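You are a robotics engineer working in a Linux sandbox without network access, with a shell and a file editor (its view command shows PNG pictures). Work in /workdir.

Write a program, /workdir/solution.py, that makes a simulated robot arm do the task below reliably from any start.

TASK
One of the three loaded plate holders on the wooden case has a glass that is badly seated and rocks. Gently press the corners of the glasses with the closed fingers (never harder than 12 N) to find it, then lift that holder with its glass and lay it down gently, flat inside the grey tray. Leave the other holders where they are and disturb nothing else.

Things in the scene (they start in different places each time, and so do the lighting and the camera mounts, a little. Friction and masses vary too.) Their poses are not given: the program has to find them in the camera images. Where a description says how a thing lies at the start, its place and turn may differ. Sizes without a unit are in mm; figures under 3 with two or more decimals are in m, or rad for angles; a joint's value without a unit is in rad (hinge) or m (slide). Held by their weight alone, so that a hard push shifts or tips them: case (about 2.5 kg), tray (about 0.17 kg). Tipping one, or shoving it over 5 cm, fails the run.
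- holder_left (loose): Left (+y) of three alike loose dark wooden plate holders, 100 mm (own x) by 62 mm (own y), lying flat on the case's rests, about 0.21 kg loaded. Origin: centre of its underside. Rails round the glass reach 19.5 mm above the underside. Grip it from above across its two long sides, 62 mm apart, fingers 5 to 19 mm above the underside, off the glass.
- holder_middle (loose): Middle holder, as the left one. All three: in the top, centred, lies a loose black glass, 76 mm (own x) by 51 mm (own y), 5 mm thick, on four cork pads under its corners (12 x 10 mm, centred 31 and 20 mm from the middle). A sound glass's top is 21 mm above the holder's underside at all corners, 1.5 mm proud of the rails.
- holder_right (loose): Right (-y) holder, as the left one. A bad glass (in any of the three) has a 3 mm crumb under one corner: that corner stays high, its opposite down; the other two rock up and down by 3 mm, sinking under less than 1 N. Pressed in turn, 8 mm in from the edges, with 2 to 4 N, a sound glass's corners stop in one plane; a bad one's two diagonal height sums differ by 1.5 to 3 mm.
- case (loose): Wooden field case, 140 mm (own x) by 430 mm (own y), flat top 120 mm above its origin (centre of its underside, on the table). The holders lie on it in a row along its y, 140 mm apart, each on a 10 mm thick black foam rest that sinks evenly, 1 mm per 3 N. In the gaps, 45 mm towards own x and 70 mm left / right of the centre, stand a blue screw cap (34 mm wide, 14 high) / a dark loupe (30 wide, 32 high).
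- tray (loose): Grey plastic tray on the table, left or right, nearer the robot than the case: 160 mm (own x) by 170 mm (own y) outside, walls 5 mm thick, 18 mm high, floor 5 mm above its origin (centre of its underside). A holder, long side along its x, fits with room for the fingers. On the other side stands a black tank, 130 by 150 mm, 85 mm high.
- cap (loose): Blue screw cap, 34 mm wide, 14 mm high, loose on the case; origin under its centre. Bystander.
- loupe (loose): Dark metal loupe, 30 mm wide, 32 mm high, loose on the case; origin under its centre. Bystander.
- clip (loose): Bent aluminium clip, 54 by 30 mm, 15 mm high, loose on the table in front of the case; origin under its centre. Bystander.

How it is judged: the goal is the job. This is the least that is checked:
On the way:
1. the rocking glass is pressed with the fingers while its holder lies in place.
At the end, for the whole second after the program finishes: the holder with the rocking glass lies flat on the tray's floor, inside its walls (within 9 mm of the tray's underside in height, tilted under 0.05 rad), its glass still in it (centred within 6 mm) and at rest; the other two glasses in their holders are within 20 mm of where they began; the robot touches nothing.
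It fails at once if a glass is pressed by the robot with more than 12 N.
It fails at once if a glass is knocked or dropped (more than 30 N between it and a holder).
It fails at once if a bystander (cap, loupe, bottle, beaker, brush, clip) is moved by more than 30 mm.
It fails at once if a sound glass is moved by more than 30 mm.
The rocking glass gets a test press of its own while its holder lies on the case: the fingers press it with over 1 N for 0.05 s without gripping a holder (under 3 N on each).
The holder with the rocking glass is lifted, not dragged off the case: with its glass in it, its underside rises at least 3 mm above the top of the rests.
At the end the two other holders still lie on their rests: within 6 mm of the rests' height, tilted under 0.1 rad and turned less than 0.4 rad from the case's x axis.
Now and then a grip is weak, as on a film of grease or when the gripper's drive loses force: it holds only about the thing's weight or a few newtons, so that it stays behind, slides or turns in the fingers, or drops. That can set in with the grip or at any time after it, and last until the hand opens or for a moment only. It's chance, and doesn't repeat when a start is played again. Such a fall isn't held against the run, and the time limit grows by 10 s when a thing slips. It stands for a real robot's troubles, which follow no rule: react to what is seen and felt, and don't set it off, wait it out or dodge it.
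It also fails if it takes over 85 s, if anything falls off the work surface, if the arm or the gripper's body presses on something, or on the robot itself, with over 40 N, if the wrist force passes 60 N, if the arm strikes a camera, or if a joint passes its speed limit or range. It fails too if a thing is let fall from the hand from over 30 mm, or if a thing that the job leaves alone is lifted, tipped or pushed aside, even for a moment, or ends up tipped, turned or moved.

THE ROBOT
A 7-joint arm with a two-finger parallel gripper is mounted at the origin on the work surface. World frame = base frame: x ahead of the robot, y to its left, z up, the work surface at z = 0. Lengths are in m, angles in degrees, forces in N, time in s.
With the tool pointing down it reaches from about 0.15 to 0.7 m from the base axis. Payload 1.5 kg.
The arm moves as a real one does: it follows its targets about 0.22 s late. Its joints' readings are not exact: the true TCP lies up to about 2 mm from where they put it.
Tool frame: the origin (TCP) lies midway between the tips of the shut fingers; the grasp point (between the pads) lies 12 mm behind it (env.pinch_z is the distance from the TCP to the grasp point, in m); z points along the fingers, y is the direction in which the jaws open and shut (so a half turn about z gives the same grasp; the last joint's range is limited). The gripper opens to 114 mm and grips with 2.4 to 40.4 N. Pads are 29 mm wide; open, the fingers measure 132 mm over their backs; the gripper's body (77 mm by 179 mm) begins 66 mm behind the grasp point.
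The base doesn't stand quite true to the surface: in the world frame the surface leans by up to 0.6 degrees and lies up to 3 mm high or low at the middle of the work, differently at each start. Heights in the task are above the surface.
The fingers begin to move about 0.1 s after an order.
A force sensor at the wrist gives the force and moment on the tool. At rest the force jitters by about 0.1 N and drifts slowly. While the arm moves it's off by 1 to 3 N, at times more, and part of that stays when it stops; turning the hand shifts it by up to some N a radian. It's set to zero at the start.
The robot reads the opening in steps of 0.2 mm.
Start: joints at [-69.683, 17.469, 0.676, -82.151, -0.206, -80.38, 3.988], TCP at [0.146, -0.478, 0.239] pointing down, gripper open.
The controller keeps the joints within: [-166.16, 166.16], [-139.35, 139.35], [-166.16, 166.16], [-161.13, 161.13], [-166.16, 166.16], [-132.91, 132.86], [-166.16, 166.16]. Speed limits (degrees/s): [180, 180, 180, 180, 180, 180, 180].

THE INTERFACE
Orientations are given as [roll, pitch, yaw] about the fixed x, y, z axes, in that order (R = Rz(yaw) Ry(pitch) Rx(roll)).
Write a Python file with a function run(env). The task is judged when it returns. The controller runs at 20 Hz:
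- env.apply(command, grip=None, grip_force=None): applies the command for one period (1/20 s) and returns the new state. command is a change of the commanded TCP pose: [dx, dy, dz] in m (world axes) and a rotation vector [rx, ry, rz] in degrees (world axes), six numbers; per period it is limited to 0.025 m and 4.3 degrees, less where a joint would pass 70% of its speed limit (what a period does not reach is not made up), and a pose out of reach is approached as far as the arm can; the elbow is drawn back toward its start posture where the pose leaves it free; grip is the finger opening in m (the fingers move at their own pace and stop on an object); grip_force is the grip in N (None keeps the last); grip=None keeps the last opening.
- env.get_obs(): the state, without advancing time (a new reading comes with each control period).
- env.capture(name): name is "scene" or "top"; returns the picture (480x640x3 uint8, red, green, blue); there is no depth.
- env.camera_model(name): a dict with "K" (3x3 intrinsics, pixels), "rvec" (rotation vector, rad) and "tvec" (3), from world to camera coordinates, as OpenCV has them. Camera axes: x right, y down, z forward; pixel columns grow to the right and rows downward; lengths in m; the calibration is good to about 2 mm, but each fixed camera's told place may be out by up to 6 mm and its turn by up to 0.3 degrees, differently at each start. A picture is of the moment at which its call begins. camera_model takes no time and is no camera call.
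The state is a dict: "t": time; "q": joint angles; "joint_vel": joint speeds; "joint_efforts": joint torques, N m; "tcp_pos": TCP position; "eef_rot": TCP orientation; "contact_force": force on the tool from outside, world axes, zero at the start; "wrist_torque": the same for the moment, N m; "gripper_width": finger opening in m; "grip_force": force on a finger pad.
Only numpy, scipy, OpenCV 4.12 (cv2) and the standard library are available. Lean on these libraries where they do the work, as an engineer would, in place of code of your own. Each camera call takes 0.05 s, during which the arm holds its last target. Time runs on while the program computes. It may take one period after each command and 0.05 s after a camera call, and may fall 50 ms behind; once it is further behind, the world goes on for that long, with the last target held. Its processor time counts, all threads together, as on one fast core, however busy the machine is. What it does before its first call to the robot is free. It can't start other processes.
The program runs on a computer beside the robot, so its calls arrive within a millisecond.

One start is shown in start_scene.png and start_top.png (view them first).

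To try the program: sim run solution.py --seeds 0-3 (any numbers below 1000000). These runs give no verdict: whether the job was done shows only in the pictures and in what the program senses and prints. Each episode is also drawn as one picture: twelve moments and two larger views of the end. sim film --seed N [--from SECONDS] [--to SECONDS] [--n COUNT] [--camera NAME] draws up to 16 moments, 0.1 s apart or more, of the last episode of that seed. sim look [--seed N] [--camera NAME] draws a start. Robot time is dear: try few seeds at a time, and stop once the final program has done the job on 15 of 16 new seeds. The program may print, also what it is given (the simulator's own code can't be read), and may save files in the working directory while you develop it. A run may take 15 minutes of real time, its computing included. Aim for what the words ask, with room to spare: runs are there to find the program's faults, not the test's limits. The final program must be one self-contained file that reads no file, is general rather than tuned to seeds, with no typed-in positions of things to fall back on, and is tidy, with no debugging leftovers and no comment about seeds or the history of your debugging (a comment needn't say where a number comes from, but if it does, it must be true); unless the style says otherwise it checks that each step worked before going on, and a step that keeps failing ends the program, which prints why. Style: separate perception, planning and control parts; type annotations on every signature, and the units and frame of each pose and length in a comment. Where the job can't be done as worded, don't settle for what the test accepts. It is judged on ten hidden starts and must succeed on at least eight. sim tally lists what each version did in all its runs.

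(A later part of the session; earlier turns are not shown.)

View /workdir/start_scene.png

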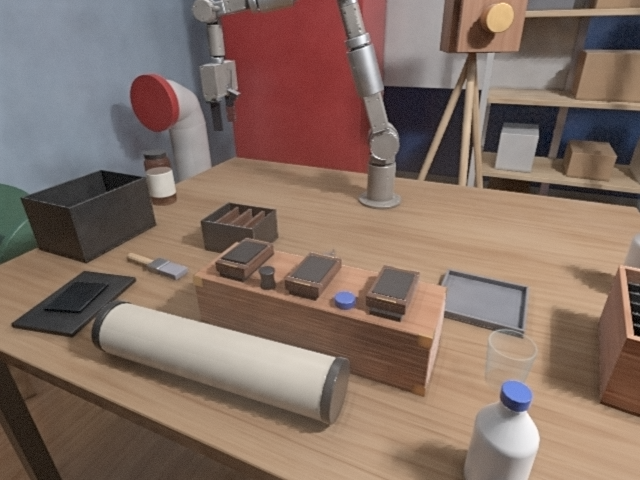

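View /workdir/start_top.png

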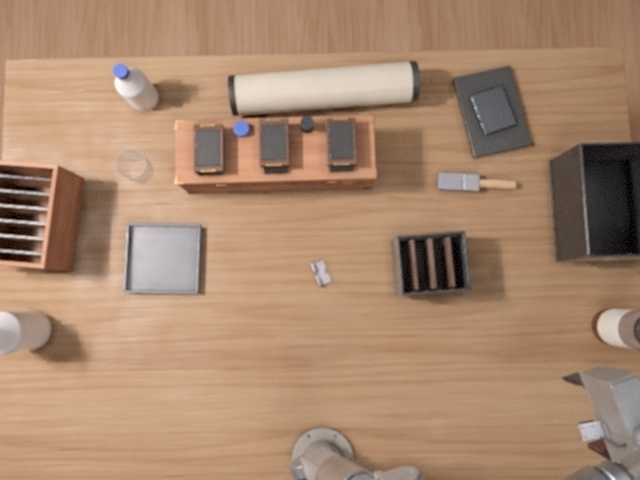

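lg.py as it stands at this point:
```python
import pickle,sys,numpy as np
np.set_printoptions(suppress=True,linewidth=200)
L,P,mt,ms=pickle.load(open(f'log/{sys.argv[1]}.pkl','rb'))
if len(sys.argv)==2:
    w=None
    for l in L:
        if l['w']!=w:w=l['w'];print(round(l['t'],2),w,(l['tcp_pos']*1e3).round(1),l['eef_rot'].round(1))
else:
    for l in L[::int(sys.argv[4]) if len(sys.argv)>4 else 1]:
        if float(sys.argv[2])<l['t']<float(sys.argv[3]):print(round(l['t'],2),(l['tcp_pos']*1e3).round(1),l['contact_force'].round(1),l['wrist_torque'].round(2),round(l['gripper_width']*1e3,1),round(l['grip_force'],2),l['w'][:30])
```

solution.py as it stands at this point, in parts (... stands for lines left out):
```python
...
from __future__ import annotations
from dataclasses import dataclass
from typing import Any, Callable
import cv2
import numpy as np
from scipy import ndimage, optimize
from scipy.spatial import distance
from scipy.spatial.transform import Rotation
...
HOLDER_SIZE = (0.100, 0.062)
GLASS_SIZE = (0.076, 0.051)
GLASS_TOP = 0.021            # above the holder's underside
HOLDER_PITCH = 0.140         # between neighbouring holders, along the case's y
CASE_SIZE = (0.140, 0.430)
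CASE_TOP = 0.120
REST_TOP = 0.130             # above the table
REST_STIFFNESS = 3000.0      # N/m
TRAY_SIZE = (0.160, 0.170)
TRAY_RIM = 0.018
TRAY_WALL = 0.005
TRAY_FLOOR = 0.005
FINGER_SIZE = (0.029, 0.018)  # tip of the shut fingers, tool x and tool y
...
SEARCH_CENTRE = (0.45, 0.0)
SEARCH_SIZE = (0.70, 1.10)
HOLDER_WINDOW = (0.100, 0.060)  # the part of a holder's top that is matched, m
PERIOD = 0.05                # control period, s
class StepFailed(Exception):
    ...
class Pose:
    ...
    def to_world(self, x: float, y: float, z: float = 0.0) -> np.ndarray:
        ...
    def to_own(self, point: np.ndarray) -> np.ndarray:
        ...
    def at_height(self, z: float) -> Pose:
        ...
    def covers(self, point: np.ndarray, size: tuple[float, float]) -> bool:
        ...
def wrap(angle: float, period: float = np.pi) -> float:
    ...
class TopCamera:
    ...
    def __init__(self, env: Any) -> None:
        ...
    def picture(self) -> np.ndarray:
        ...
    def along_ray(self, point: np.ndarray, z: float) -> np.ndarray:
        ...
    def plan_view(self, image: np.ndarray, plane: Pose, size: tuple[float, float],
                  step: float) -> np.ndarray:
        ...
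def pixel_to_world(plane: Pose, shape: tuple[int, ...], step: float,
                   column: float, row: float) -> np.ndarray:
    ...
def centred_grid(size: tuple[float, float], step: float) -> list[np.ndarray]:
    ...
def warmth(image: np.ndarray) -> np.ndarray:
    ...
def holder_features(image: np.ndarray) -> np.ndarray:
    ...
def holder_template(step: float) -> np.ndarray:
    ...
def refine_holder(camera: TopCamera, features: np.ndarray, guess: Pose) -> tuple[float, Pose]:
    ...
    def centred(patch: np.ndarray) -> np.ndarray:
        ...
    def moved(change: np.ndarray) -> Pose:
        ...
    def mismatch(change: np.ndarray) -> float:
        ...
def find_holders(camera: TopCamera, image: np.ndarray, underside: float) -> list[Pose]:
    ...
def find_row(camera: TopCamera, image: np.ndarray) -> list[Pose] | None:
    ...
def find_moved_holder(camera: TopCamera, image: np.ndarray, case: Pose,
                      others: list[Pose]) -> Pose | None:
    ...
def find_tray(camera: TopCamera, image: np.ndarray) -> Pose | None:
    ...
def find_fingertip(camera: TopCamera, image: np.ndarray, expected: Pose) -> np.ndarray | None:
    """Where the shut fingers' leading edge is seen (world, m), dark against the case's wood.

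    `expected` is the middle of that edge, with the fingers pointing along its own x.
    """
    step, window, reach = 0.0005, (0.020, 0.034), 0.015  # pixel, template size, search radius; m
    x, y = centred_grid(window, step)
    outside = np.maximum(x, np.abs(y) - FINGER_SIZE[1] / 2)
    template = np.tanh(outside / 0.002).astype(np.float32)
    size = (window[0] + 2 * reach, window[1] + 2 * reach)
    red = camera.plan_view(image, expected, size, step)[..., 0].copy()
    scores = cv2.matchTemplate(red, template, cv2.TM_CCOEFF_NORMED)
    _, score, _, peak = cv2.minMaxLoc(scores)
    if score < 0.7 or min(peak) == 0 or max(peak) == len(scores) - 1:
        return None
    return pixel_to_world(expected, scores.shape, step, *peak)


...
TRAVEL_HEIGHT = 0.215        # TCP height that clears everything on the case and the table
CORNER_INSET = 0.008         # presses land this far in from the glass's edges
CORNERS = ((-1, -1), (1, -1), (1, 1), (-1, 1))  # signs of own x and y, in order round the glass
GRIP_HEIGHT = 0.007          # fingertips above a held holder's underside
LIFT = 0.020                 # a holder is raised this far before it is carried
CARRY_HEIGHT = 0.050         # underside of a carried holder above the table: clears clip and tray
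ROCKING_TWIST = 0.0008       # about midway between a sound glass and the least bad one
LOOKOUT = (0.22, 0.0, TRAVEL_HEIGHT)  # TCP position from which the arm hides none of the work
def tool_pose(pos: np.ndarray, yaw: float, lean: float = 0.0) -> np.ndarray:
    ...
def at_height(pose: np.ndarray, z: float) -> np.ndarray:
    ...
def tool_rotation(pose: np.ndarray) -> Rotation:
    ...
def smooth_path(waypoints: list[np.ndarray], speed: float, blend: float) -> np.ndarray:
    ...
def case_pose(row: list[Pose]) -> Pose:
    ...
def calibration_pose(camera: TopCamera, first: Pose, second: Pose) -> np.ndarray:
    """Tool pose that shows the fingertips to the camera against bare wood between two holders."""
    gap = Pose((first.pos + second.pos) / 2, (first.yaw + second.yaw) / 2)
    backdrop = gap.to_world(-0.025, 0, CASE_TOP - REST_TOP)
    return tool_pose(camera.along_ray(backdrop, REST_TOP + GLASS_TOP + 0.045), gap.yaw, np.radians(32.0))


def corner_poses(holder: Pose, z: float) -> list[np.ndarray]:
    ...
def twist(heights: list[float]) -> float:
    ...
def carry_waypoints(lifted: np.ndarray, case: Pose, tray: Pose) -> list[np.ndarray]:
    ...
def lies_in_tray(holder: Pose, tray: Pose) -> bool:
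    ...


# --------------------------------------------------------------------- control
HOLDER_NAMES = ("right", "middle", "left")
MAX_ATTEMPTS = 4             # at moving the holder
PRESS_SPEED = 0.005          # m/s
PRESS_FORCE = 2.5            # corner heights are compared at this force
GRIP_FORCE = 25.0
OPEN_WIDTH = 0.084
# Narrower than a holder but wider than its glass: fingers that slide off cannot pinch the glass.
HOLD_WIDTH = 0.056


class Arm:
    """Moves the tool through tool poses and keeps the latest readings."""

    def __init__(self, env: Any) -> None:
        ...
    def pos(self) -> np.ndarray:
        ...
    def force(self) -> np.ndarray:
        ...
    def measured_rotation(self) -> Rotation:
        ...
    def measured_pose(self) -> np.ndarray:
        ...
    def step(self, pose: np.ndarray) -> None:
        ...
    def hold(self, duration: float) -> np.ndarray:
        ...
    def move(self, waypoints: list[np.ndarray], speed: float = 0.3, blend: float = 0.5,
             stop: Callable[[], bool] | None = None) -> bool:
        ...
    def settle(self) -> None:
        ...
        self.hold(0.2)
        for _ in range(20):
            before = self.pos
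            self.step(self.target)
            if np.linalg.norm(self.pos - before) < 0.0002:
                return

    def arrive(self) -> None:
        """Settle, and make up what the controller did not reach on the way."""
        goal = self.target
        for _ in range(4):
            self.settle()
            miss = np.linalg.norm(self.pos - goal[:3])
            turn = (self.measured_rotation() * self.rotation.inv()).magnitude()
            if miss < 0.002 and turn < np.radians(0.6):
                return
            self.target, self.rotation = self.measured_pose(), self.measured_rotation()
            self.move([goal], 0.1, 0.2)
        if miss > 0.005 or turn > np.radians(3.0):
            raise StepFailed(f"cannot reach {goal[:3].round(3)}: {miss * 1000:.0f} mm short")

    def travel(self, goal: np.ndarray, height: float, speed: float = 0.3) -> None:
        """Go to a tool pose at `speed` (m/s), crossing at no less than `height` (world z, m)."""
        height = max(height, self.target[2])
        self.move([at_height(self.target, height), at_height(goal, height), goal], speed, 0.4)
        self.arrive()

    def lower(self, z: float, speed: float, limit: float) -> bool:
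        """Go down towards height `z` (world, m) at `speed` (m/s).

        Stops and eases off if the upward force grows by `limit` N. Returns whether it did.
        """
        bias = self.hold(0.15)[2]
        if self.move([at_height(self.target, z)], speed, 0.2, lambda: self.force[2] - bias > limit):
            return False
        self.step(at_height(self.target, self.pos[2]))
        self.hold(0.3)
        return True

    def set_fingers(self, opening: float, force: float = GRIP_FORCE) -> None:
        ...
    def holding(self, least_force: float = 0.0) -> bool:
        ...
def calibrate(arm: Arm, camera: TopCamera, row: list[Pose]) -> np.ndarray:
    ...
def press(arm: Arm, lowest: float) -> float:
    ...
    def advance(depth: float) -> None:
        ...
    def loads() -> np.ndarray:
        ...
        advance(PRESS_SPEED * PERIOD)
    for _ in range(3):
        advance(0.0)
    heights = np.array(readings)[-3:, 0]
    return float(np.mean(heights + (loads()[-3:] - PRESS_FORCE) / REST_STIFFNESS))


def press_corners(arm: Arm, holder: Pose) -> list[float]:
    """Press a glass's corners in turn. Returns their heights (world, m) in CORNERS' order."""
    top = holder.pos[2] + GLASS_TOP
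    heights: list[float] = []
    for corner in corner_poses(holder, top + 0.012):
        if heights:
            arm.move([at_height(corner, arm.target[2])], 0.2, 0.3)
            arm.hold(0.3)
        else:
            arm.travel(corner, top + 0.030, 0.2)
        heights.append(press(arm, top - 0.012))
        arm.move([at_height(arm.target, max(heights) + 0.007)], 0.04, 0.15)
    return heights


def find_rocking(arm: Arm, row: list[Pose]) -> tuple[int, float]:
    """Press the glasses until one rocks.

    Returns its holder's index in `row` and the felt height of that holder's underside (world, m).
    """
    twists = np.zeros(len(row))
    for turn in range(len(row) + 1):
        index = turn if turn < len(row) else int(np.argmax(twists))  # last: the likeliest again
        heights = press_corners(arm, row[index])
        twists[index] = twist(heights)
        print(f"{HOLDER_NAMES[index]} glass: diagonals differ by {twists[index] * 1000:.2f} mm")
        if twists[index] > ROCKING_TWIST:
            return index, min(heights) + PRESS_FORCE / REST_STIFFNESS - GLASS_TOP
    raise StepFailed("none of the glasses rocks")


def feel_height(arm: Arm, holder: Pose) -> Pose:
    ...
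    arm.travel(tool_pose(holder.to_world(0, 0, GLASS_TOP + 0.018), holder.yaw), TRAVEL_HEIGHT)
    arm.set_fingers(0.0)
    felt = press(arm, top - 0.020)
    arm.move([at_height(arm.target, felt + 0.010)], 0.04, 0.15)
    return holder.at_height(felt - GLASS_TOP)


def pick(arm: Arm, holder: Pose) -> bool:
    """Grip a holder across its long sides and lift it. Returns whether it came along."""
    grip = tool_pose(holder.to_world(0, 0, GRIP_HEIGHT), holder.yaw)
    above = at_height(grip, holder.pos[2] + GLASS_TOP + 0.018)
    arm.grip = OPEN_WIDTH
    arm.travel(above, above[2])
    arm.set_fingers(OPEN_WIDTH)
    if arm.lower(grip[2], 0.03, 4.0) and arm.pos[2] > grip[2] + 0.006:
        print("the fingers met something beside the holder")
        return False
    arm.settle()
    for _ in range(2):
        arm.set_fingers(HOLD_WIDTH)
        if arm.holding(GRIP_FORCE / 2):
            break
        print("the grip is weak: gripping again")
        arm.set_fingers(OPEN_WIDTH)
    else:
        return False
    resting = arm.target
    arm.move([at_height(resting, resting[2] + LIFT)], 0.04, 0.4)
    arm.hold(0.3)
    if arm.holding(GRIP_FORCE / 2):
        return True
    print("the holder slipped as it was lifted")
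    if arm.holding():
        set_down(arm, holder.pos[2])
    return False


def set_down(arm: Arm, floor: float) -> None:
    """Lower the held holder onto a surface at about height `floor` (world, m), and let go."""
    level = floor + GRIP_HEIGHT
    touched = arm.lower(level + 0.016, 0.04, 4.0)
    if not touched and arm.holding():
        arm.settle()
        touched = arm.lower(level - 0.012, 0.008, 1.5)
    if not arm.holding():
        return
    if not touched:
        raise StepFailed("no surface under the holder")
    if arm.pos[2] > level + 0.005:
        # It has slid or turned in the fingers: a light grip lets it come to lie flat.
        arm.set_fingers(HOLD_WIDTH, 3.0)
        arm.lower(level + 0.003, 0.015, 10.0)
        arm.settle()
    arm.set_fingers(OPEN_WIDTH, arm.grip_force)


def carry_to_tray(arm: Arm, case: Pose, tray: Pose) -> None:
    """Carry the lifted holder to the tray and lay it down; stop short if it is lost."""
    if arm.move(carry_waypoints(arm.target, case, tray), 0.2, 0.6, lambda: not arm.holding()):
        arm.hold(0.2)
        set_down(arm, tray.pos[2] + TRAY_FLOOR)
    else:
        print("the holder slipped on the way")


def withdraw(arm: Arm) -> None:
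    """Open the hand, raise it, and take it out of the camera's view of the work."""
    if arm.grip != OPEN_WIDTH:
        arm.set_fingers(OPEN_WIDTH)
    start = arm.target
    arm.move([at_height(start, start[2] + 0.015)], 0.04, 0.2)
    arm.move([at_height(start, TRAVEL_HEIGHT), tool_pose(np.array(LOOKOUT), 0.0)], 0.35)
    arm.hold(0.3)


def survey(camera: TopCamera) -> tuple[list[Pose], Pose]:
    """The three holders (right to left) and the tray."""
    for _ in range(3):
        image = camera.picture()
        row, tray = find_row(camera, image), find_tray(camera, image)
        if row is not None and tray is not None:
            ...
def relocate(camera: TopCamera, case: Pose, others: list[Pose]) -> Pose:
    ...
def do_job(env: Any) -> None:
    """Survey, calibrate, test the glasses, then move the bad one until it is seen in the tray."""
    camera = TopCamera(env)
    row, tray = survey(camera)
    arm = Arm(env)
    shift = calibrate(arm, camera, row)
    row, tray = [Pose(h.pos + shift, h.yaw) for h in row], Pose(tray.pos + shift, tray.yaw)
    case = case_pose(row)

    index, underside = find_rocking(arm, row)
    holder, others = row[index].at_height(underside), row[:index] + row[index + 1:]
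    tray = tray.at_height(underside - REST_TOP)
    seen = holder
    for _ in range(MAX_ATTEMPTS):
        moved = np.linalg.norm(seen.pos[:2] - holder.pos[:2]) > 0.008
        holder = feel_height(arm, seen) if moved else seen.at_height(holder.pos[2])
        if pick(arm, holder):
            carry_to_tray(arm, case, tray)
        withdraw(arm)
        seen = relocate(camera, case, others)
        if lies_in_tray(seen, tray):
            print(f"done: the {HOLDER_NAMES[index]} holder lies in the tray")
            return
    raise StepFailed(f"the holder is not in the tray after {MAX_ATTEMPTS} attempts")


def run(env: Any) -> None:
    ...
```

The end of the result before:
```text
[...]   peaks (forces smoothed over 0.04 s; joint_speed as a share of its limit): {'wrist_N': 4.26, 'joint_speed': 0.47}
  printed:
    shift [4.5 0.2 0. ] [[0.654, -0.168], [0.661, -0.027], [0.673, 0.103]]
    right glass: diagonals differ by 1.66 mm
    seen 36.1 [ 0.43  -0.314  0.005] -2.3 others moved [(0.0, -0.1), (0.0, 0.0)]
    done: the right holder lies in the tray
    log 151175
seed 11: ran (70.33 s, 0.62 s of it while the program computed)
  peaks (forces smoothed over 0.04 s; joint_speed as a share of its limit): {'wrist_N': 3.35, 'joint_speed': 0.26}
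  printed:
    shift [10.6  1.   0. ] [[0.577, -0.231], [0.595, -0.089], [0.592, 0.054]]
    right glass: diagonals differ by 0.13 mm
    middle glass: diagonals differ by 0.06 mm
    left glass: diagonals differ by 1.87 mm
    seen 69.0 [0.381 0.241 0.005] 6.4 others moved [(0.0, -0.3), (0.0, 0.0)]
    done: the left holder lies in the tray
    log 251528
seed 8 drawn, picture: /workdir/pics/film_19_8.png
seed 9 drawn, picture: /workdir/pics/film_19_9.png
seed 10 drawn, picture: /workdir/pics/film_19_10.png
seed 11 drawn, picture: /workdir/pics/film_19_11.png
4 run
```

```bash
cd /workdir; python3 lg.py 251528 | awk '$1>40 || $1<8'; python3 lg.py 242765 21.5 25.5; cat > v2.py <<'E'
import pickle,sys,glob,cv2,numpy as np,solution as S
from scipy.spatial.transform import Rotation as Ro
out=[]
for f in sorted(glob.glob('log/[0-9]*.pkl')):
    L,P,mt,ms=pickle.load(open(f,'rb'))
    class E:
        def camera_model(s,n):return mt
    c=S.TopCamera(E())
    Q=[p for p in P if p[0]=='top' and abs(p[2]['eef_rot'][1])>20]
    for i in range(0,len(Q),2):
        im=np.mean([q[1] for q in Q[i:i+2]],0,dtype=np.float32);o=Q[i][2]
        e=o['tcp_pos']+Ro.from_euler('xyz',o['eef_rot'],degrees=True).apply([.0145,0,0]);p=S.Pose(e,np.radians(o['eef_rot'][2]))
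        mm=cv2.minMaxLoc
        def f2(a):r=mm(a);print(round(r[1],2),end=' ');return r
        cv2.minMaxLoc=f2;r=S.find_fingertip(c,im,p);cv2.minMaxLoc=mm;print(f,None if r is None else ((e-r)*1e3).round(1))
        v=c.plan_view(im,p,(.1,.1),.0004)
        if r is not None:
            q=p.to_own(r)/.0004+125;cv2.rectangle(v,(int(q[0])-25,int(q[1])-22),(int(q[0]),int(q[1])+22),(0,255,0))
        out.append(v)
while len(out)%7:out.append(out[0]*0)
cv2.imwrite('r.png',np.vstack([np.hstack(out[i:i+7]) for i in range(0,len(out),7)])[:,:,::-1].astype(np.uint8))
E
python3 v2.py
```

View /workdir/r.png

```text
0.37 move<calibrate<cal<do_job [ 149.2 -475.2  236.5] [-179.7    0.3  -72.7]
2.77 hold<settle<calibrate<cal [546.3 -19.1 202.9] [179.8 -32.   -6.1]
2.97 settle<calibrate<cal<do_job [548.8 -17.2 198.3] [179.8 -32.1  -5.8]
3.97 move<travel<press_corners<find_rocking [550.8 -16.5 198. ] [179.9 -32.3  -5.7]
5.67 hold<settle<arrive<travel [ 555.8 -241.5  170.9] [179.8  -0.8  -5.3]
5.87 settle<arrive<travel<press_corners [ 555.2 -244.9  166.8] [179.7  -0.6  -5.4]
6.27 move<arrive<travel<press_corners [ 552.4 -249.8  165.3] [179.7  -0.4  -5.9]
6.52 hold<settle<arrive<travel [ 554.1 -246.1  163.5] [179.9  -0.1  -5.6]
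6.72 settle<arrive<travel<press_corners [ 556.1 -242.6  162.7] [-180.     0.    -5.2]
6.97 move<arrive<travel<press_corners [ 556.8 -241.3  162.7] [-180.     0.1   -5.1]
7.17 hold<settle<arrive<travel [ 556.4 -242.5  162.8] [-180.     0.1   -5.2]
7.37 settle<arrive<travel<press_corners [ 555.5 -245.1  163. ] [-180.     0.    -5.5]
7.77 move<arrive<travel<press_corners [ 554.  -248.5  163. ] [-180.     0.    -5.8]
7.97 hold<settle<arrive<travel [ 555.2 -246.1  163. ] [-180.     0.    -5.6]
40.32 advance<press<press_corners<find_rocking [571.4  40.3 163.4] [180.   -0.   -5.4]
43.87 move<press_corners<find_rocking<do_job [571.6  40.2 147.8] [180.   -0.1  -5.4]
44.82 hold<press_corners<find_rocking<do_job [622.6  36.8 156.1] [-180.    -0.2   -5.4]
45.12 advance<press<press_corners<find_rocking [630.5  35.2 155.9] [-180.    -0.1   -5.4]
47.02 move<press_corners<find_rocking<do_job [631.4  34.6 148.1] [180.   -0.1  -5.4]
47.82 hold<press_corners<find_rocking<do_job [633.6  61.7 156.8] [-179.9   -0.1   -5.3]
48.12 advance<press<press_corners<find_rocking [634.4  70.  156.1] [-180.    -0.1   -5.3]
49.67 move<press_corners<find_rocking<do_job [634.8  69.6 150.2] [-180.    -0.1   -5.4]
50.62 hold<press_corners<find_rocking<do_job [582.7  75.9 157.1] [179.9   0.4  -5.1]
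50.92 advance<press<press_corners<find_rocking [575.4  75.2 157.5] [180.    0.1  -5.4]
53.32 move<press_corners<find_rocking<do_job [574.9  75.3 147.9] [180.   -0.1  -5.4]
53.72 move<travel<pick<do_job [571.7  74.5 149.8] [179.8   0.6  -5.2]
54.22 hold<settle<arrive<travel [596.3  59.7 168.5] [-179.9   -0.4   -5.5]
54.42 settle<arrive<travel<pick [601.7  55.3 168. ] [-180.    -0.2   -5.5]
54.67 hold<set_fingers<pick<do_job [602.9  55.1 167.5] [-180.    -0.1   -5.4]
54.87 hold<lower<pick<do_job [603.   55.2 167.4] [180.   -0.1  -5.4]
55.02 move<lower<pick<do_job [603.   55.1 167.4] [180.   -0.1  -5.4]
56.27 hold<settle<pick<do_job [603.1  54.3 137.7] [180.   -0.1  -5.4]
56.47 settle<pick<do_job<run [603.1  54.8 135.8] [180.   -0.1  -5.4]
56.57 hold<set_fingers<pick<do_job [603.1  54.9 135.6] [180.   -0.1  -5.4]
57.02 move<pick<do_job<run [603.2  55.7 135.4] [-179.9   -0.1   -5.3]
57.92 hold<pick<do_job<run [602.9  54.7 153.1] [180.    0.   -5.5]
58.22 move<carry_to_tray<do_job<run [603.   54.9 155.1] [180.   -0.   -5.4]
60.72 hold<carry_to_tray<do_job<run [382.4 239.4  55.7] [180.   -0.1   6.8]
60.92 hold<lower<set_down<carry_to_tray [381.1 243.4  55.2] [180.   -0.    7.1]
61.07 move<lower<set_down<carry_to_tray [381.3 243.6  55.2] [180.   -0.    6.9]
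61.97 hold<settle<set_down<carry_to_tray [381.4 244.3  29.7] [180.   -0.1   7. ]
62.17 settle<set_down<carry_to_tray<do_job [381.3 244.3  27.1] [180.   -0.1   7. ]
62.32 hold<lower<set_down<carry_to_tray [381.3 244.2  26.6] [180.   -0.1   7. ]
62.47 move<lower<set_down<carry_to_tray [381.  244.   26.3] [180.  -0.   7.]
64.97 lower<set_down<carry_to_tray<do_job [381.3 244.2   8.9] [180.  -0.   7.]
65.02 hold<lower<set_down<carry_to_tray [381.3 244.2   8.9] [180.   -0.1   7. ]
65.32 hold<set_fingers<set_down<carry_to_tray [381.3 244.2   8.9] [-180.    -0.1    7. ]
65.87 move<withdraw<do_job<run [380.5 243.5   9. ] [179.9   0.    7. ]
68.27 hold<withdraw<do_job<run [227.9   9.  218.8] [-179.7   -0.3    0.1]
21.52 [ 513.4 -139.1  147.6] [ 2.  -0.1  0.1] [ 0.02 -0.02 -0.03] 84.0 0.0 move<lower<pick<do_job
21.57 [ 513.4 -139.   146.1] [ 1.9 -0.   0.1] [ 0.01 -0.02 -0.02] 84.0 0.0 move<lower<pick<do_job
21.62 [ 513.4 -139.   144.6] [ 2.2  0.4 -0.5] [ 0.02 -0.01 -0.02] 84.0 0.0 move<lower<pick<do_job
21.68 [ 513.4 -139.   143.1] [2.3 0.6 0.4] [ 0.02 -0.01 -0.01] 84.0 0.0 move<lower<pick<do_job
21.73 [ 513.4 -139.   141.7] [ 1.6  0.5 -0.2] [ 0.03 -0.01 -0.02] 84.0 0.0 move<lower<pick<do_job
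21.77 [ 513.3 -139.   140.4] [ 2.3  0.2 -0.2] [ 0.02 -0.01 -0.03] 84.0 0.0 move<lower<pick<do_job
21.82 [ 513.3 -139.1  139.3] [ 2.3  0.7 -0.3] [ 0.03 -0.02 -0.03] 84.0 0.0 hold<settle<pick<do_job
21.88 [ 513.2 -139.3  138.6] [1.5 0.5 0.3] [ 0.02 -0.01 -0.02] 84.0 0.0 hold<settle<pick<do_job
21.93 [ 513.2 -139.4  138.1] [2.  0.1 0. ] [ 0.01 -0.01 -0.01] 84.0 0.0 hold<settle<pick<do_job
21.98 [ 513.2 -139.5  137.7] [ 2.   0.1 -0. ] [ 0.02 -0.   -0.03] 84.0 0.0 hold<settle<pick<do_job
22.02 [ 513.1 -139.6  137.5] [2.2 0.3 0.1] [ 0.02 -0.01 -0.02] 84.0 0.0 settle<pick<do_job<run
22.07 [ 513.2 -139.5  137.4] [ 2.1  0.1 -0. ] [ 0.02 -0.02 -0.04] 84.0 0.0 settle<pick<do_job<run
22.12 [ 513.2 -139.4  137.3] [ 2.  -0.   0.2] [ 0.03 -0.02 -0.02] 84.0 0.0 hold<set_fingers<pick<do_job
22.18 [ 513.2 -139.4  137.2] [2.  0.1 0.1] [ 0.02 -0.01 -0.03] 84.0 0.0 hold<set_fingers<pick<do_job
22.23 [ 513.2 -139.3  137.2] [1.9 0.  0.1] [ 0.03 -0.01 -0.04] 81.6 0.0 hold<set_fingers<pick<do_job
22.27 [ 513.2 -139.3  137.2] [2.1 0.3 0.1] [ 0.01 -0.01 -0.02] 77.0 0.0 hold<set_fingers<pick<do_job
22.32 [ 513.2 -139.2  137.1] [2.2 0.2 0.2] [ 0.01 -0.02 -0.02] 71.8 0.0 hold<set_fingers<pick<do_job
22.38 [ 513.2 -139.2  137.1] [2.2 0.1 0. ] [ 0.02 -0.02 -0.02] 66.2 0.0 hold<set_fingers<pick<do_job
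22.43 [ 513.3 -139.   137.1] [2.1 0.5 0.2] [ 0.07 -0.02 -0.03] 61.8 24.98 hold<set_fingers<pick<do_job
22.48 [ 513.3 -139.   137.1] [2.  0.1 0.1] [-0.03  0.01 -0.02] 61.8 24.97 hold<set_fingers<pick<do_job
22.52 [ 513.3 -139.   137.1] [2.  0.6 0. ] [ 0.05 -0.03 -0.01] 61.8 24.97 hold<set_fingers<pick<do_job
22.57 [ 513.3 -139.   137.1] [2.1 0.4 0.2] [ 0.03 -0.01 -0.02] 61.8 24.97 move<pick<do_job<run
22.62 [ 513.3 -139.   137.1] [2.1 0.5 0.3] [ 0.02 -0.02 -0.02] 61.8 16.35 move<pick<do_job<run
22.68 [ 513.3 -139.   137.1] [2.1 0.2 0.2] [ 0.02 -0.02 -0.02] 62.0 11.42 move<pick<do_job<run
22.73 [ 513.3 -139.   137.1] [1.9 0.1 0.3] [ 0.02 -0.01 -0.02] 62.0 10.95 move<pick<do_job<run
22.77 [ 513.3 -139.   137.1] [2.  0.2 0.2] [ 0.02 -0.01 -0.01] 62.0 10.89 move<pick<do_job<run
22.82 [ 513.3 -139.   137.1] [2.5 0.1 0. ] [-0.   -0.13 -0.02] 62.0 10.89 move<pick<do_job<run
22.88 [ 513.2 -139.   137.2] [ 3.4  0.2 -0.4] [-0.04 -0.27 -0.02] 62.0 10.89 move<pick<do_job<run
22.93 [ 512.1 -138.9  137.2] [ 2.9  0.2 -0.2] [-0.08 -0.2  -0.02] 62.0 10.89 move<pick<do_job<run
22.98 [ 511.  -138.7  137.6] [ 2.5  0.4 -1.6] [-0.02 -0.09 -0.02] 62.0 10.89 move<pick<do_job<run
23.02 [ 510.6 -138.7  138.3] [ 2.6  0.5 -2.2] [-0.06 -0.05 -0.  ] 62.0 10.89 move<pick<do_job<run
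23.07 [ 510.6 -138.7  139.8] [ 1.8 -0.  -1.2] [-0.05 -0.01 -0.01] 62.0 10.89 move<pick<do_job<run
23.12 [ 510.9 -138.7  141.9] [ 1.9  0.3 -0.6] [-0.01 -0.   -0.01] 61.8 10.89 move<pick<do_job<run
23.18 [ 511.4 -138.7  144.4] [ 1.2  0.1 -1.3] [ 0.05 -0.01 -0.  ] 61.8 10.88 move<pick<do_job<run
23.23 [ 511.8 -138.7  146.9] [ 1.6 -0.1 -1.3] [ 0.03 -0.   -0.01] 61.6 10.85 move<pick<do_job<run
23.27 [ 512.3 -138.6  149.5] [2.  0.8 0.3] [ 0.01 -0.01 -0.03] 58.2 0.0 move<pick<do_job<run
23.32 [ 513.1 -138.6  151.9] [ 1.5 -0.7 -0.8] [ 0.04 -0.03 -0.03] 56.8 0.0 move<pick<do_job<run
23.38 [ 513.4 -138.6  153.6] [ 1.8  0.1 -0.1] [ 0.02 -0.04 -0.02] 56.2 0.0 move<pick<do_job<run
23.43 [ 513.3 -138.7  154.8] [1.9 0.6 0.2] [ 0.02 -0.02 -0.02] 56.0 0.0 move<pick<do_job<run
23.48 [ 513.3 -138.8  155.6] [2.3 0.6 0.2] [ 0.01 -0.02 -0.02] 56.0 0.0 hold<pick<do_job<run
23.52 [ 513.3 -138.8  156.1] [ 2.3 -0.  -0.4] [ 0.02 -0.01 -0.02] 56.0 0.0 hold<pick<do_job<run
23.57 [ 513.3 -138.9  156.4] [2.1 0.2 0.3] [ 0.02 -0.02 -0.03] 56.0 0.0 hold<pick<do_job<run
23.62 [ 513.2 -139.   156.6] [ 2.1  0.2 -0.2] [ 0.01 -0.   -0.02] 56.0 0.0 hold<pick<do_job<run
23.68 [ 513.2 -139.   156.8] [ 2.2  0.3 -0. ] [ 0.01 -0.01 -0.02] 56.0 0.0 hold<pick<do_job<run
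23.73 [ 513.2 -139.1  156.8] [ 2.1  0.3 -0.1] [ 0.02 -0.02 -0.03] 56.0 0.0 hold<pick<do_job<run
23.77 [ 513.2 -139.1  156.9] [ 2.2  0.2 -0.1] [ 0.01 -0.01 -0.03] 56.0 0.0 hold<set_fingers<withdraw<do_j
23.82 [ 513.2 -139.1  156.9] [ 2.2  0.1 -0.1] [ 0.01 -0.03 -0.03] 56.0 0.0 hold<set_fingers<withdraw<do_j
23.88 [ 513.2 -139.1  157. ] [ 2.   0.  -0.2] [ 0.03 -0.01 -0.03] 58.4 0.0 hold<set_fingers<withdraw<do_j
23.93 [ 513.2 -139.1  157. ] [ 2.1  0.2 -0.1] [ 0.02 -0.02 -0.01] 63.0 0.0 hold<set_fingers<withdraw<do_j
23.98 [ 513.2 -139.1  157. ] [ 2.   0.2 -0. ] [ 0.02 -0.02 -0.02] 68.2 0.0 hold<set_fingers<withdraw<do_j
24.02 [ 513.2 -139.1  157. ] [ 2.1  0.3 -0.1] [ 0.03 -0.01 -0.02] 73.8 0.0 hold<set_fingers<withdraw<do_j
24.07 [ 513.2 -139.2  157. ] [ 2.1  0.1 -0.2] [ 0.01 -0.02 -0.02] 79.4 0.0 hold<set_fingers<withdraw<do_j
24.12 [ 513.2 -139.1  157. ] [2.  0.2 0. ] [ 0.02 -0.01 -0.02] 82.4 0.0 hold<set_fingers<withdraw<do_j
24.18 [ 513.2 -139.1  157. ] [ 2.   0.1 -0. ] [ 0.01 -0.02 -0.03] 83.4 0.0 hold<set_fingers<withdraw<do_j
24.23 [ 513.2 -139.1  157. ] [ 2.1  0.1 -0.1] [ 0.02 -0.03 -0.02] 83.8 0.0 hold<set_fingers<withdraw<do_j
24.27 [ 513.2 -139.1  157. ] [ 2.1 -0.  -0.1] [ 0.02 -0.02 -0.03] 84.0 0.0 hold<set_fingers<withdraw<do_j
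24.32 [ 513.2 -139.1  157. ] [1.8 0.3 0. ] [ 0.02 -0.02 -0.02] 84.0 0.0 hold<set_fingers<withdraw<do_j
24.38 [ 513.2 -139.1  157. ] [ 2.   0.3 -0.2] [ 0.02 -0.02 -0.03] 84.0 0.0 hold<set_fingers<withdraw<do_j
24.43 [ 513.2 -139.1  157. ] [ 2.   0.3 -0.3] [ 0.01 -0.02 -0.01] 84.0 0.0 move<withdraw<do_job<run
24.48 [ 513.2 -139.1  157.1] [ 2.2  0.2 -0.1] [ 0.01 -0.02 -0.02] 84.0 0.0 move<withdraw<do_job<run
24.52 [ 513.1 -139.1  157.1] [ 2.2  0.3 -0. ] [ 0.02 -0.02 -0.01] 84.0 0.0 move<withdraw<do_job<run
24.57 [ 513.1 -139.1  157.5] [ 2.1  0.3 -0.6] [ 0.02 -0.02 -0.02] 84.0 0.0 move<withdraw<do_job<run
24.62 [ 513.1 -139.   158.2] [ 2.4  0.8 -0.3] [ 0.01 -0.01 -0.03] 84.0 0.0 move<withdraw<do_job<run
24.68 [ 513.2 -139.   159.3] [ 2.4  0.2 -0.5] [ 0.01 -0.02 -0.02] 84.0 0.0 move<withdraw<do_job<run
24.73 [ 513.2 -139.1  160.8] [ 2.1  0.1 -0.8] [ 0.02 -0.03 -0.03] 84.0 0.0 move<withdraw<do_job<run
24.77 [ 513.2 -139.1  162.4] [ 1.  -0.5 -0.3] [ 0.   -0.02 -0.02] 84.0 0.0 move<withdraw<do_job<run
24.82 [ 513.3 -139.1  164.2] [ 1.8 -0.3  0.2] [ 0.01 -0.02 -0.02] 84.0 0.0 move<withdraw<do_job<run
24.88 [ 513.3 -139.1  165.9] [ 2.5 -0.   0.9] [ 0.01 -0.02 -0.04] 84.0 0.0 move<withdraw<do_job<run
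24.93 [ 513.3 -139.1  167.6] [2.  0.2 0.1] [ 0.02 -0.03 -0.01] 84.0 0.0 move<withdraw<do_job<run
24.98 [ 513.4 -139.2  169. ] [2.7 0.5 0. ] [ 0.   -0.01 -0.03] 84.0 0.0 move<withdraw<do_job<run
25.02 [ 513.4 -139.1  170. ] [2.9 0.7 0. ] [ 0.01 -0.02 -0.03] 84.0 0.0 move<withdraw<do_job<run
25.07 [ 513.3 -139.1  170.8] [ 2.6  0.6 -0.4] [ 0.01 -0.01 -0.03] 84.0 0.0 move<withdraw<do_job<run
25.12 [ 513.2 -139.1  171.7] [ 2.4  0.1 -0.7] [ 0.01 -0.04 -0.02] 84.0 0.0 move<withdraw<do_job<run
25.18 [ 513.  -139.   173.1] [ 2.3  0.5 -0.7] [ 0.01 -0.03 -0.02] 84.0 0.0 move<withdraw<do_job<run
25.23 [ 512.6 -138.9  175.5] [ 2.6  0.8 -0.4] [ 0.02 -0.03 -0.03] 84.0 0.0 move<withdraw<do_job<run
25.27 [ 511.7 -138.7  179. ] [4.3 1.1 0.4] [ 0.01 -0.04 -0.02] 84.0 0.0 move<withdraw<do_job<run
25.32 [ 509.9 -138.4  183.7] [ 4.2  1.2 -0.9] [ 0.   -0.07 -0.02] 84.0 0.0 move<withdraw<do_job<run
25.38 [ 506.8 -137.3  189.5] [ 3.3 -0.2 -0.7] [-0.01  0.01 -0.01] 84.0 0.0 move<withdraw<do_job<run
25.43 [ 504.1 -134.9  196.5] [ 4.7 -0.5 -0. ] [-0.02 -0.15 -0.02] 84.0 0.0 move<withdraw<do_job<run
25.48 [ 497.6 -131.2  202.6] [ 3.3  2.  -1.4] [ 0.01 -0.05 -0.02] 84.0 0.0 move<withdraw<do_job<run
0.74 log/027785.pkl [-0.7 -1.9  0. ]
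0.69 log/151175.pkl None
0.73 log/151175.pkl [4.5 0.2 0. ]
0.57 log/204882.pkl None
0.69 log/204882.pkl None
0.93 log/227631.pkl [10.5 -4.5  0. ]
0.76 log/242765.pkl [5.3 4.3 0. ]
0.73 log/251528.pkl [10.7  1.4  0. ]
```

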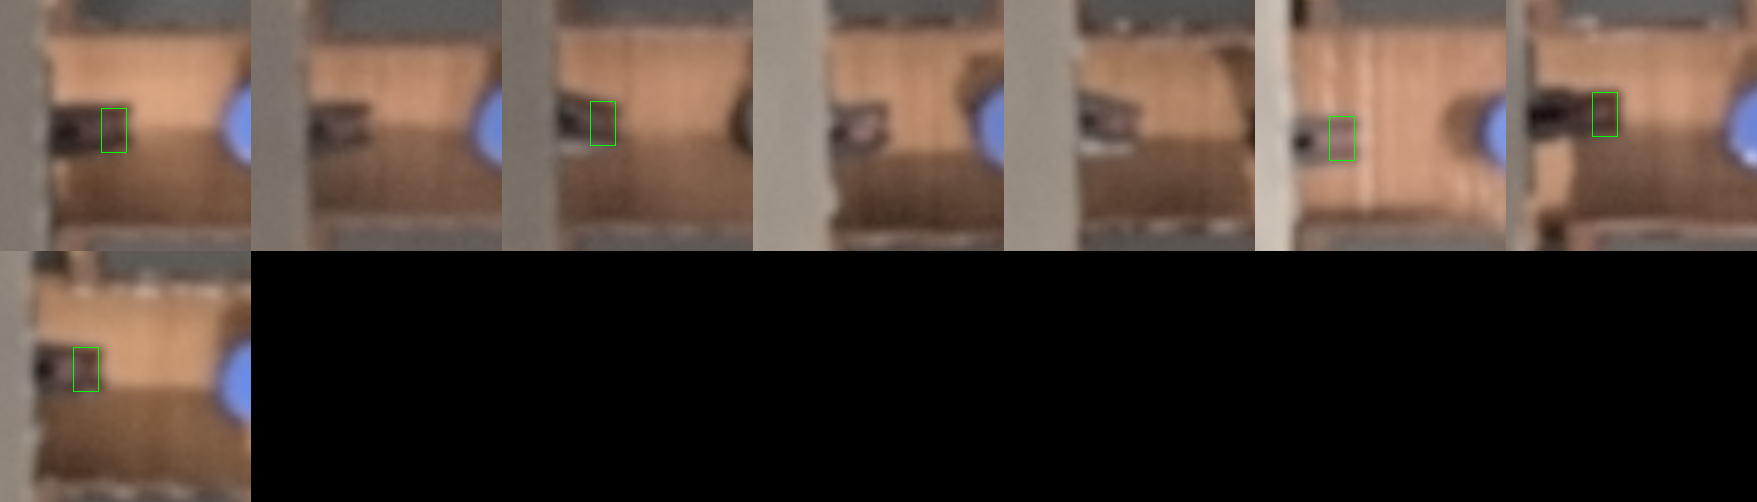

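```bash
cd /workdir; python3 - <<'E'
s=open('solution.py').read()
def rep(a,b):
    global s
    assert a in s,a
    s=s.replace(a,b)
rep('''    red = camera.plan_view(image, expected, size, step)[..., 0].copy()
    scores = cv2.matchTemplate(red, template, cv2.TM_CCOEFF_NORMED)''','''    view = camera.plan_view(image, expected, size, step)
    # Green over blue tells wood, even in shadow, from the grey fingers and their red pads.
    woodiness = (view[..., 1] - view[..., 2]) / (view.sum(axis=2) + 10.0)
    scores = cv2.matchTemplate(woodiness, template, cv2.TM_CCOEFF_NORMED)''')
rep("dark against the case's wood","against the case's wood")
open('solution.py','w').write(s)
E
python3 v2.py; cp r.png r1.png; sed 's/woodiness = .*/woodiness = warmth(view)/' solution.py > /tmp/solution.py; cp v2.py /tmp/; python3 /tmp/v2.py;  python3 -c "
import cv2,numpy as np;cv2.imwrite('r.png',np.vstack([cv2.imread('r1.png'),cv2.imread('r.png')]))"
```

View /workdir/r.png

```text
0.89 log/027785.pkl [ 2.4 -1.2  0. ]
0.92 log/151175.pkl [ 6.2 -3.9  0. ]
0.94 log/151175.pkl [ 6.8 -3.   0. ]
0.93 log/204882.pkl [ 0.2 -3.   0. ]
0.93 log/204882.pkl [-0.9 -2.5  0. ]
0.91 log/227631.pkl [ 5.5 -5.5  0. ]
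0.91 log/242765.pkl [8.9 2.5 0. ]
0.9 log/251528.pkl [13.6  0.2  0. ]
0.79 log/027785.pkl [ 5.5 -0.1  0. ]
0.9 log/151175.pkl [ 7.7 -5.   0. ]
0.92 log/151175.pkl [ 8.2 -4.1  0. ]
0.9 log/204882.pkl [ 1.1 -2.4  0. ]
0.88 log/204882.pkl [ 0.2 -3.5  0. ]
0.86 log/227631.pkl [ 4.6 -6.1  0. ]
0.77 log/242765.pkl [-5.9  7.2  0. ]
0.81 log/251528.pkl None
```

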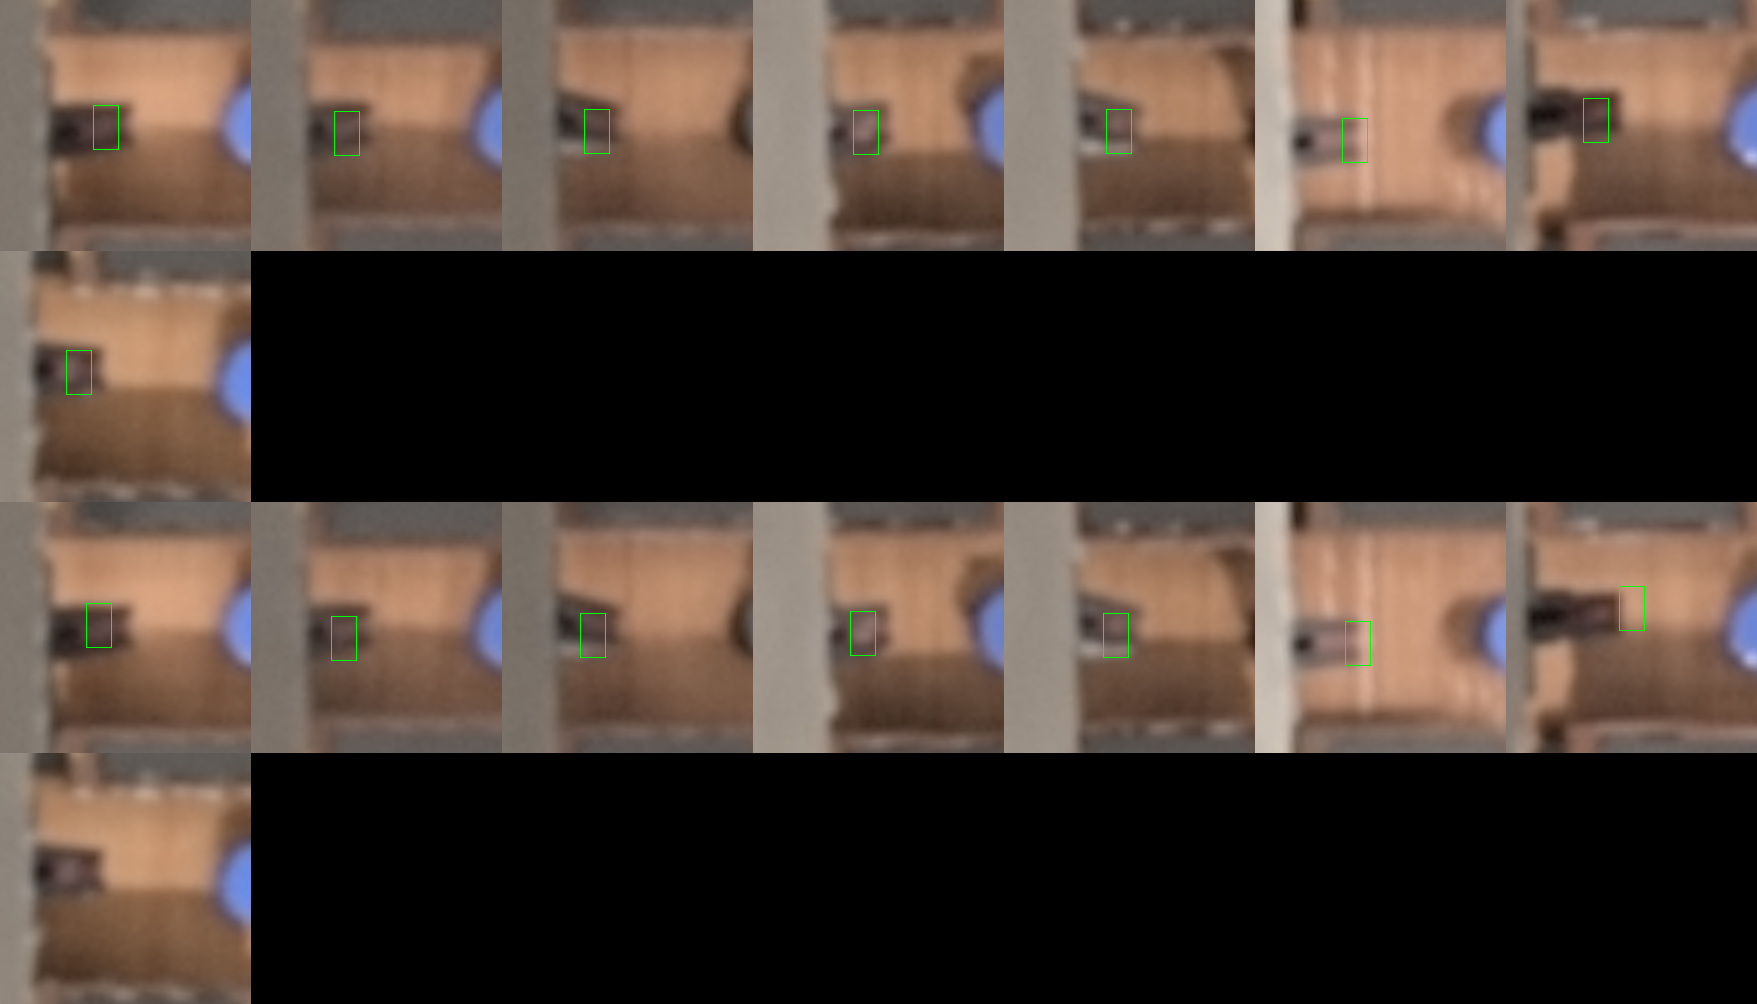

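```bash
cd /workdir; python3 - <<'E'
s=open('solution.py').read()
def rep(a,b):
    global s
    assert a in s,a
    s=s.replace(a,b)
a=s.index("    step, window, reach =");b=s.index("    return pixel_to_world(expected")
s=s[:a]+'''    step, window, reach = 0.0005, (0.020, 0.034), 0.018  # pixel, template size, search radius; m
    x, y = centred_grid(window, step)
    outside = np.maximum(x, np.abs(y) - FINGER_SIZE[1] / 2).astype(np.float32) / 0.002
    view = camera.plan_view(image, expected, (window[0] + 2 * reach, window[1] + 2 * reach), step)
    # Green over blue tells wood, even in shadow, from the grey fingers and their red pads.
    # Colour is blurred in the picture, so the step in brightness places the outline exactly.
    woodiness = (view[..., 1] - view[..., 2]) / (view.sum(axis=2) + 10.0)
    colour = cv2.matchTemplate(woodiness, np.tanh(outside), cv2.TM_CCOEFF_NORMED)
    outline = cv2.matchTemplate(np.log(view[..., 0] + 10.0), outside * np.exp(-outside**2 / 2),
                                cv2.TM_CCOEFF_NORMED)
    scores = colour + 1.5 * outline
    peak = cv2.minMaxLoc(scores)[3]
    if colour[peak[::-1]] < 0.55 or min(peak) == 0 or max(peak) == len(scores) - 1:
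        return None
'''+s[b:]
rep('''    return tool_pose(camera.along_ray(backdrop, REST_TOP + GLASS_TOP + 0.045), gap.yaw, np.radians(32.0))''',
'''    tip = camera.along_ray(backdrop, REST_TOP + GLASS_TOP + 0.045)
    sight = tip - camera.position
    return tool_pose(tip, gap.yaw, np.arctan2(sight[0], -sight[2]) + np.radians(25.0))''')
a=s.index("    def arrive(");b=s.index("    def travel(")
s=s[:a]+'''    def arrive(self) -> None:
        """Wait for the arm to get to its target; make up what the controller left out."""
        goal = self.target
        for _ in range(3):
            for _ in range(round(1.5 / PERIOD)):
                self.step(goal)
                miss = np.linalg.norm(self.pos - goal[:3])
                turn = (self.measured_rotation() * self.rotation.inv()).magnitude()
                if miss < 0.0025 and turn < np.radians(0.8):
                    return
            self.target, self.rotation = self.measured_pose(), self.measured_rotation()
            self.move([goal], 0.1, 0.2)
        raise StepFailed(f"cannot reach {goal[:3].round(3)}: {miss * 1000:.0f} mm short")

'''+s[b:]
rep('''def press_corners(arm: Arm, holder: Pose) -> list[float]:
    """Press a glass's corners in turn. Returns their heights (world, m) in CORNERS' order."""''','''def press_corners(arm: Arm, holder: Pose, clearance: float) -> list[float]:
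    """Press a glass's corners in turn, starting `clearance` m above its expected top.

    Returns their heights (world, m) in CORNERS' order.
    """''')
rep("corner_poses(holder, top + 0.012)","corner_poses(holder, top + clearance)")
rep("arm.travel(corner, top + 0.030, 0.2)","arm.travel(corner, top + 0.025, 0.25)")
rep('''    twists = np.zeros(len(row))
''','''    twists = np.zeros(len(row))
    underside, clearance = REST_TOP, 0.012
''')
rep('''        heights = press_corners(arm, row[index])
''','''        heights = press_corners(arm, row[index].at_height(underside), clearance)
        underside, clearance = min(heights) + PRESS_FORCE / REST_STIFFNESS - GLASS_TOP, 0.008
''')
rep("return index, min(heights) + PRESS_FORCE / REST_STIFFNESS - GLASS_TOP","return index, underside")
rep('''    def lower(self, z: float, speed: float, limit: float) -> bool:
        """Go down towards height `z` (world, m) at `speed` (m/s).
''','''    def lower(self, z: float, speed: float, limit: float) -> bool:
        """Go down towards height `z` (world, m) at `speed` (m/s).
''')
a=s.index("def pick(");b=s.index("def withdraw(")
s=s[:a]+'''def pick(arm: Arm, holder: Pose) -> bool:
    """Grip a holder across its long sides and lift it. Returns whether it is firmly held."""
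    grip = tool_pose(holder.to_world(0, 0, GRIP_HEIGHT), holder.yaw)
    above = at_height(grip, holder.pos[2] + GLASS_TOP + 0.015)
    arm.grip = OPEN_WIDTH
    arm.travel(above, above[2])
    arm.set_fingers(OPEN_WIDTH)
    for _ in range(3):
        blocked = arm.lower(grip[2], 0.03, 4.0) and arm.lower(grip[2], 0.01, 3.0)
        if blocked and arm.pos[2] > grip[2] + 0.006:
            print("the fingers met something beside the holder")
            return False
        arm.settle()
        arm.set_fingers(HOLD_WIDTH)
        arm.move([at_height(grip, grip[2] + LIFT)], 0.04, 0.4, lambda: not arm.holding(FIRM_GRIP))
        if arm.holding(FIRM_GRIP):
            arm.hold(0.3)
        if arm.holding(FIRM_GRIP):
            return True
        if not arm.holding():
            print("the holder is not between the fingers")
            return False
        print("the grip is weak: putting the holder back to grip it again")
        arm.lower(grip[2], 0.02, 4.0)
        arm.hold(0.2)
        if not arm.holding():
            return False
        arm.set_fingers(OPEN_WIDTH)
    return False


def set_down(arm: Arm, floor: float) -> None:
    """Lower the held holder onto a surface at about height `floor` (world, m), and let go."""
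    level = floor + GRIP_HEIGHT  # TCP height at which an unslipped holder touches
    arm.lower(level + 0.010, 0.04, 4.0)
    arm.hold(0.2)
    touched = arm.holding() and arm.lower(level - 0.012, 0.008, 2.5)
    if not arm.holding():
        print("the holder slipped as it was lowered")
        return
    if not touched:
        raise StepFailed("no surface under the holder")
    if arm.pos[2] > level + 0.005:
        print("the holder has slid or turned in the fingers: letting it lie flat in a light grip")
        arm.set_fingers(HOLD_WIDTH, 3.0)
        arm.lower(level + 0.003, 0.015, 10.0)
        arm.settle()
    arm.set_fingers(OPEN_WIDTH)


def carry_to_tray(arm: Arm, holder: Pose, case: Pose, tray: Pose) -> None:
    """Carry the holder just lifted from pose `holder` to the tray, and lay it down there."""
    lifted = arm.target

    def must_stop() -> bool:
        """Whether the holder is lost, or the grip weakens while it can still be put back."""
        near_start = np.linalg.norm(arm.target[:3] - lifted[:3]) < 0.04
        return not arm.holding(FIRM_GRIP if near_start else 0.0)

    if arm.move(carry_waypoints(lifted, case, tray), 0.2, 0.6, must_stop):
        set_down(arm, tray.pos[2] + TRAY_FLOOR)
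    elif arm.holding() and arm.move([lifted], 0.1, 0.3, lambda: not arm.holding()):
        print("the grip is weak: putting the holder back")
        set_down(arm, holder.pos[2])
    else:
        print("the holder slipped on the way")


'''+s[b:]
rep("carry_to_tray(arm, case, tray)","carry_to_tray(arm, holder, case, tray)")
rep("GRIP_FORCE = 25.0\n","GRIP_FORCE = 25.0\nFIRM_GRIP = 0.8 * GRIP_FORCE  # a pad force below this is a weak grip\n")
rep('''    if arm.grip != OPEN_WIDTH:
        arm.set_fingers(OPEN_WIDTH)
    start = arm.target
    arm.move([at_height(start, start[2] + 0.015)], 0.04, 0.2)
''','''    arm.set_fingers(OPEN_WIDTH)
    start = arm.target
    arm.move([at_height(start, start[2] + 0.015)], 0.05, 0.2)
''')
open('solution.py','w').write(s)
E
sed -i 's/print(round(r\[1\],2),end=. .)/print(round(r[1],2),round(float(sys._getframe(1).f_locals["colour"][r[3][::-1]]),2),end=" ")/' v2.py; python3 v2.py
```

View /workdir/r.png

```text
1.46 0.84 log/027785.pkl [-0.6 -0.9  0. ]
1.44 0.84 log/151175.pkl [ 3.4 -1.2  0. ]
1.42 0.82 log/151175.pkl [5.  0.1 0. ]
1.39 0.85 log/204882.pkl [-4.  -0.7  0. ]
1.37 0.82 log/204882.pkl [-2.5  0.9  0. ]
1.8 0.89 log/227631.pkl [ 9.  -5.2  0. ]
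1.45 0.76 log/242765.pkl [5.3 4.3 0. ]
1.5 0.85 log/251528.pkl [10.7  1.4  0. ]
```

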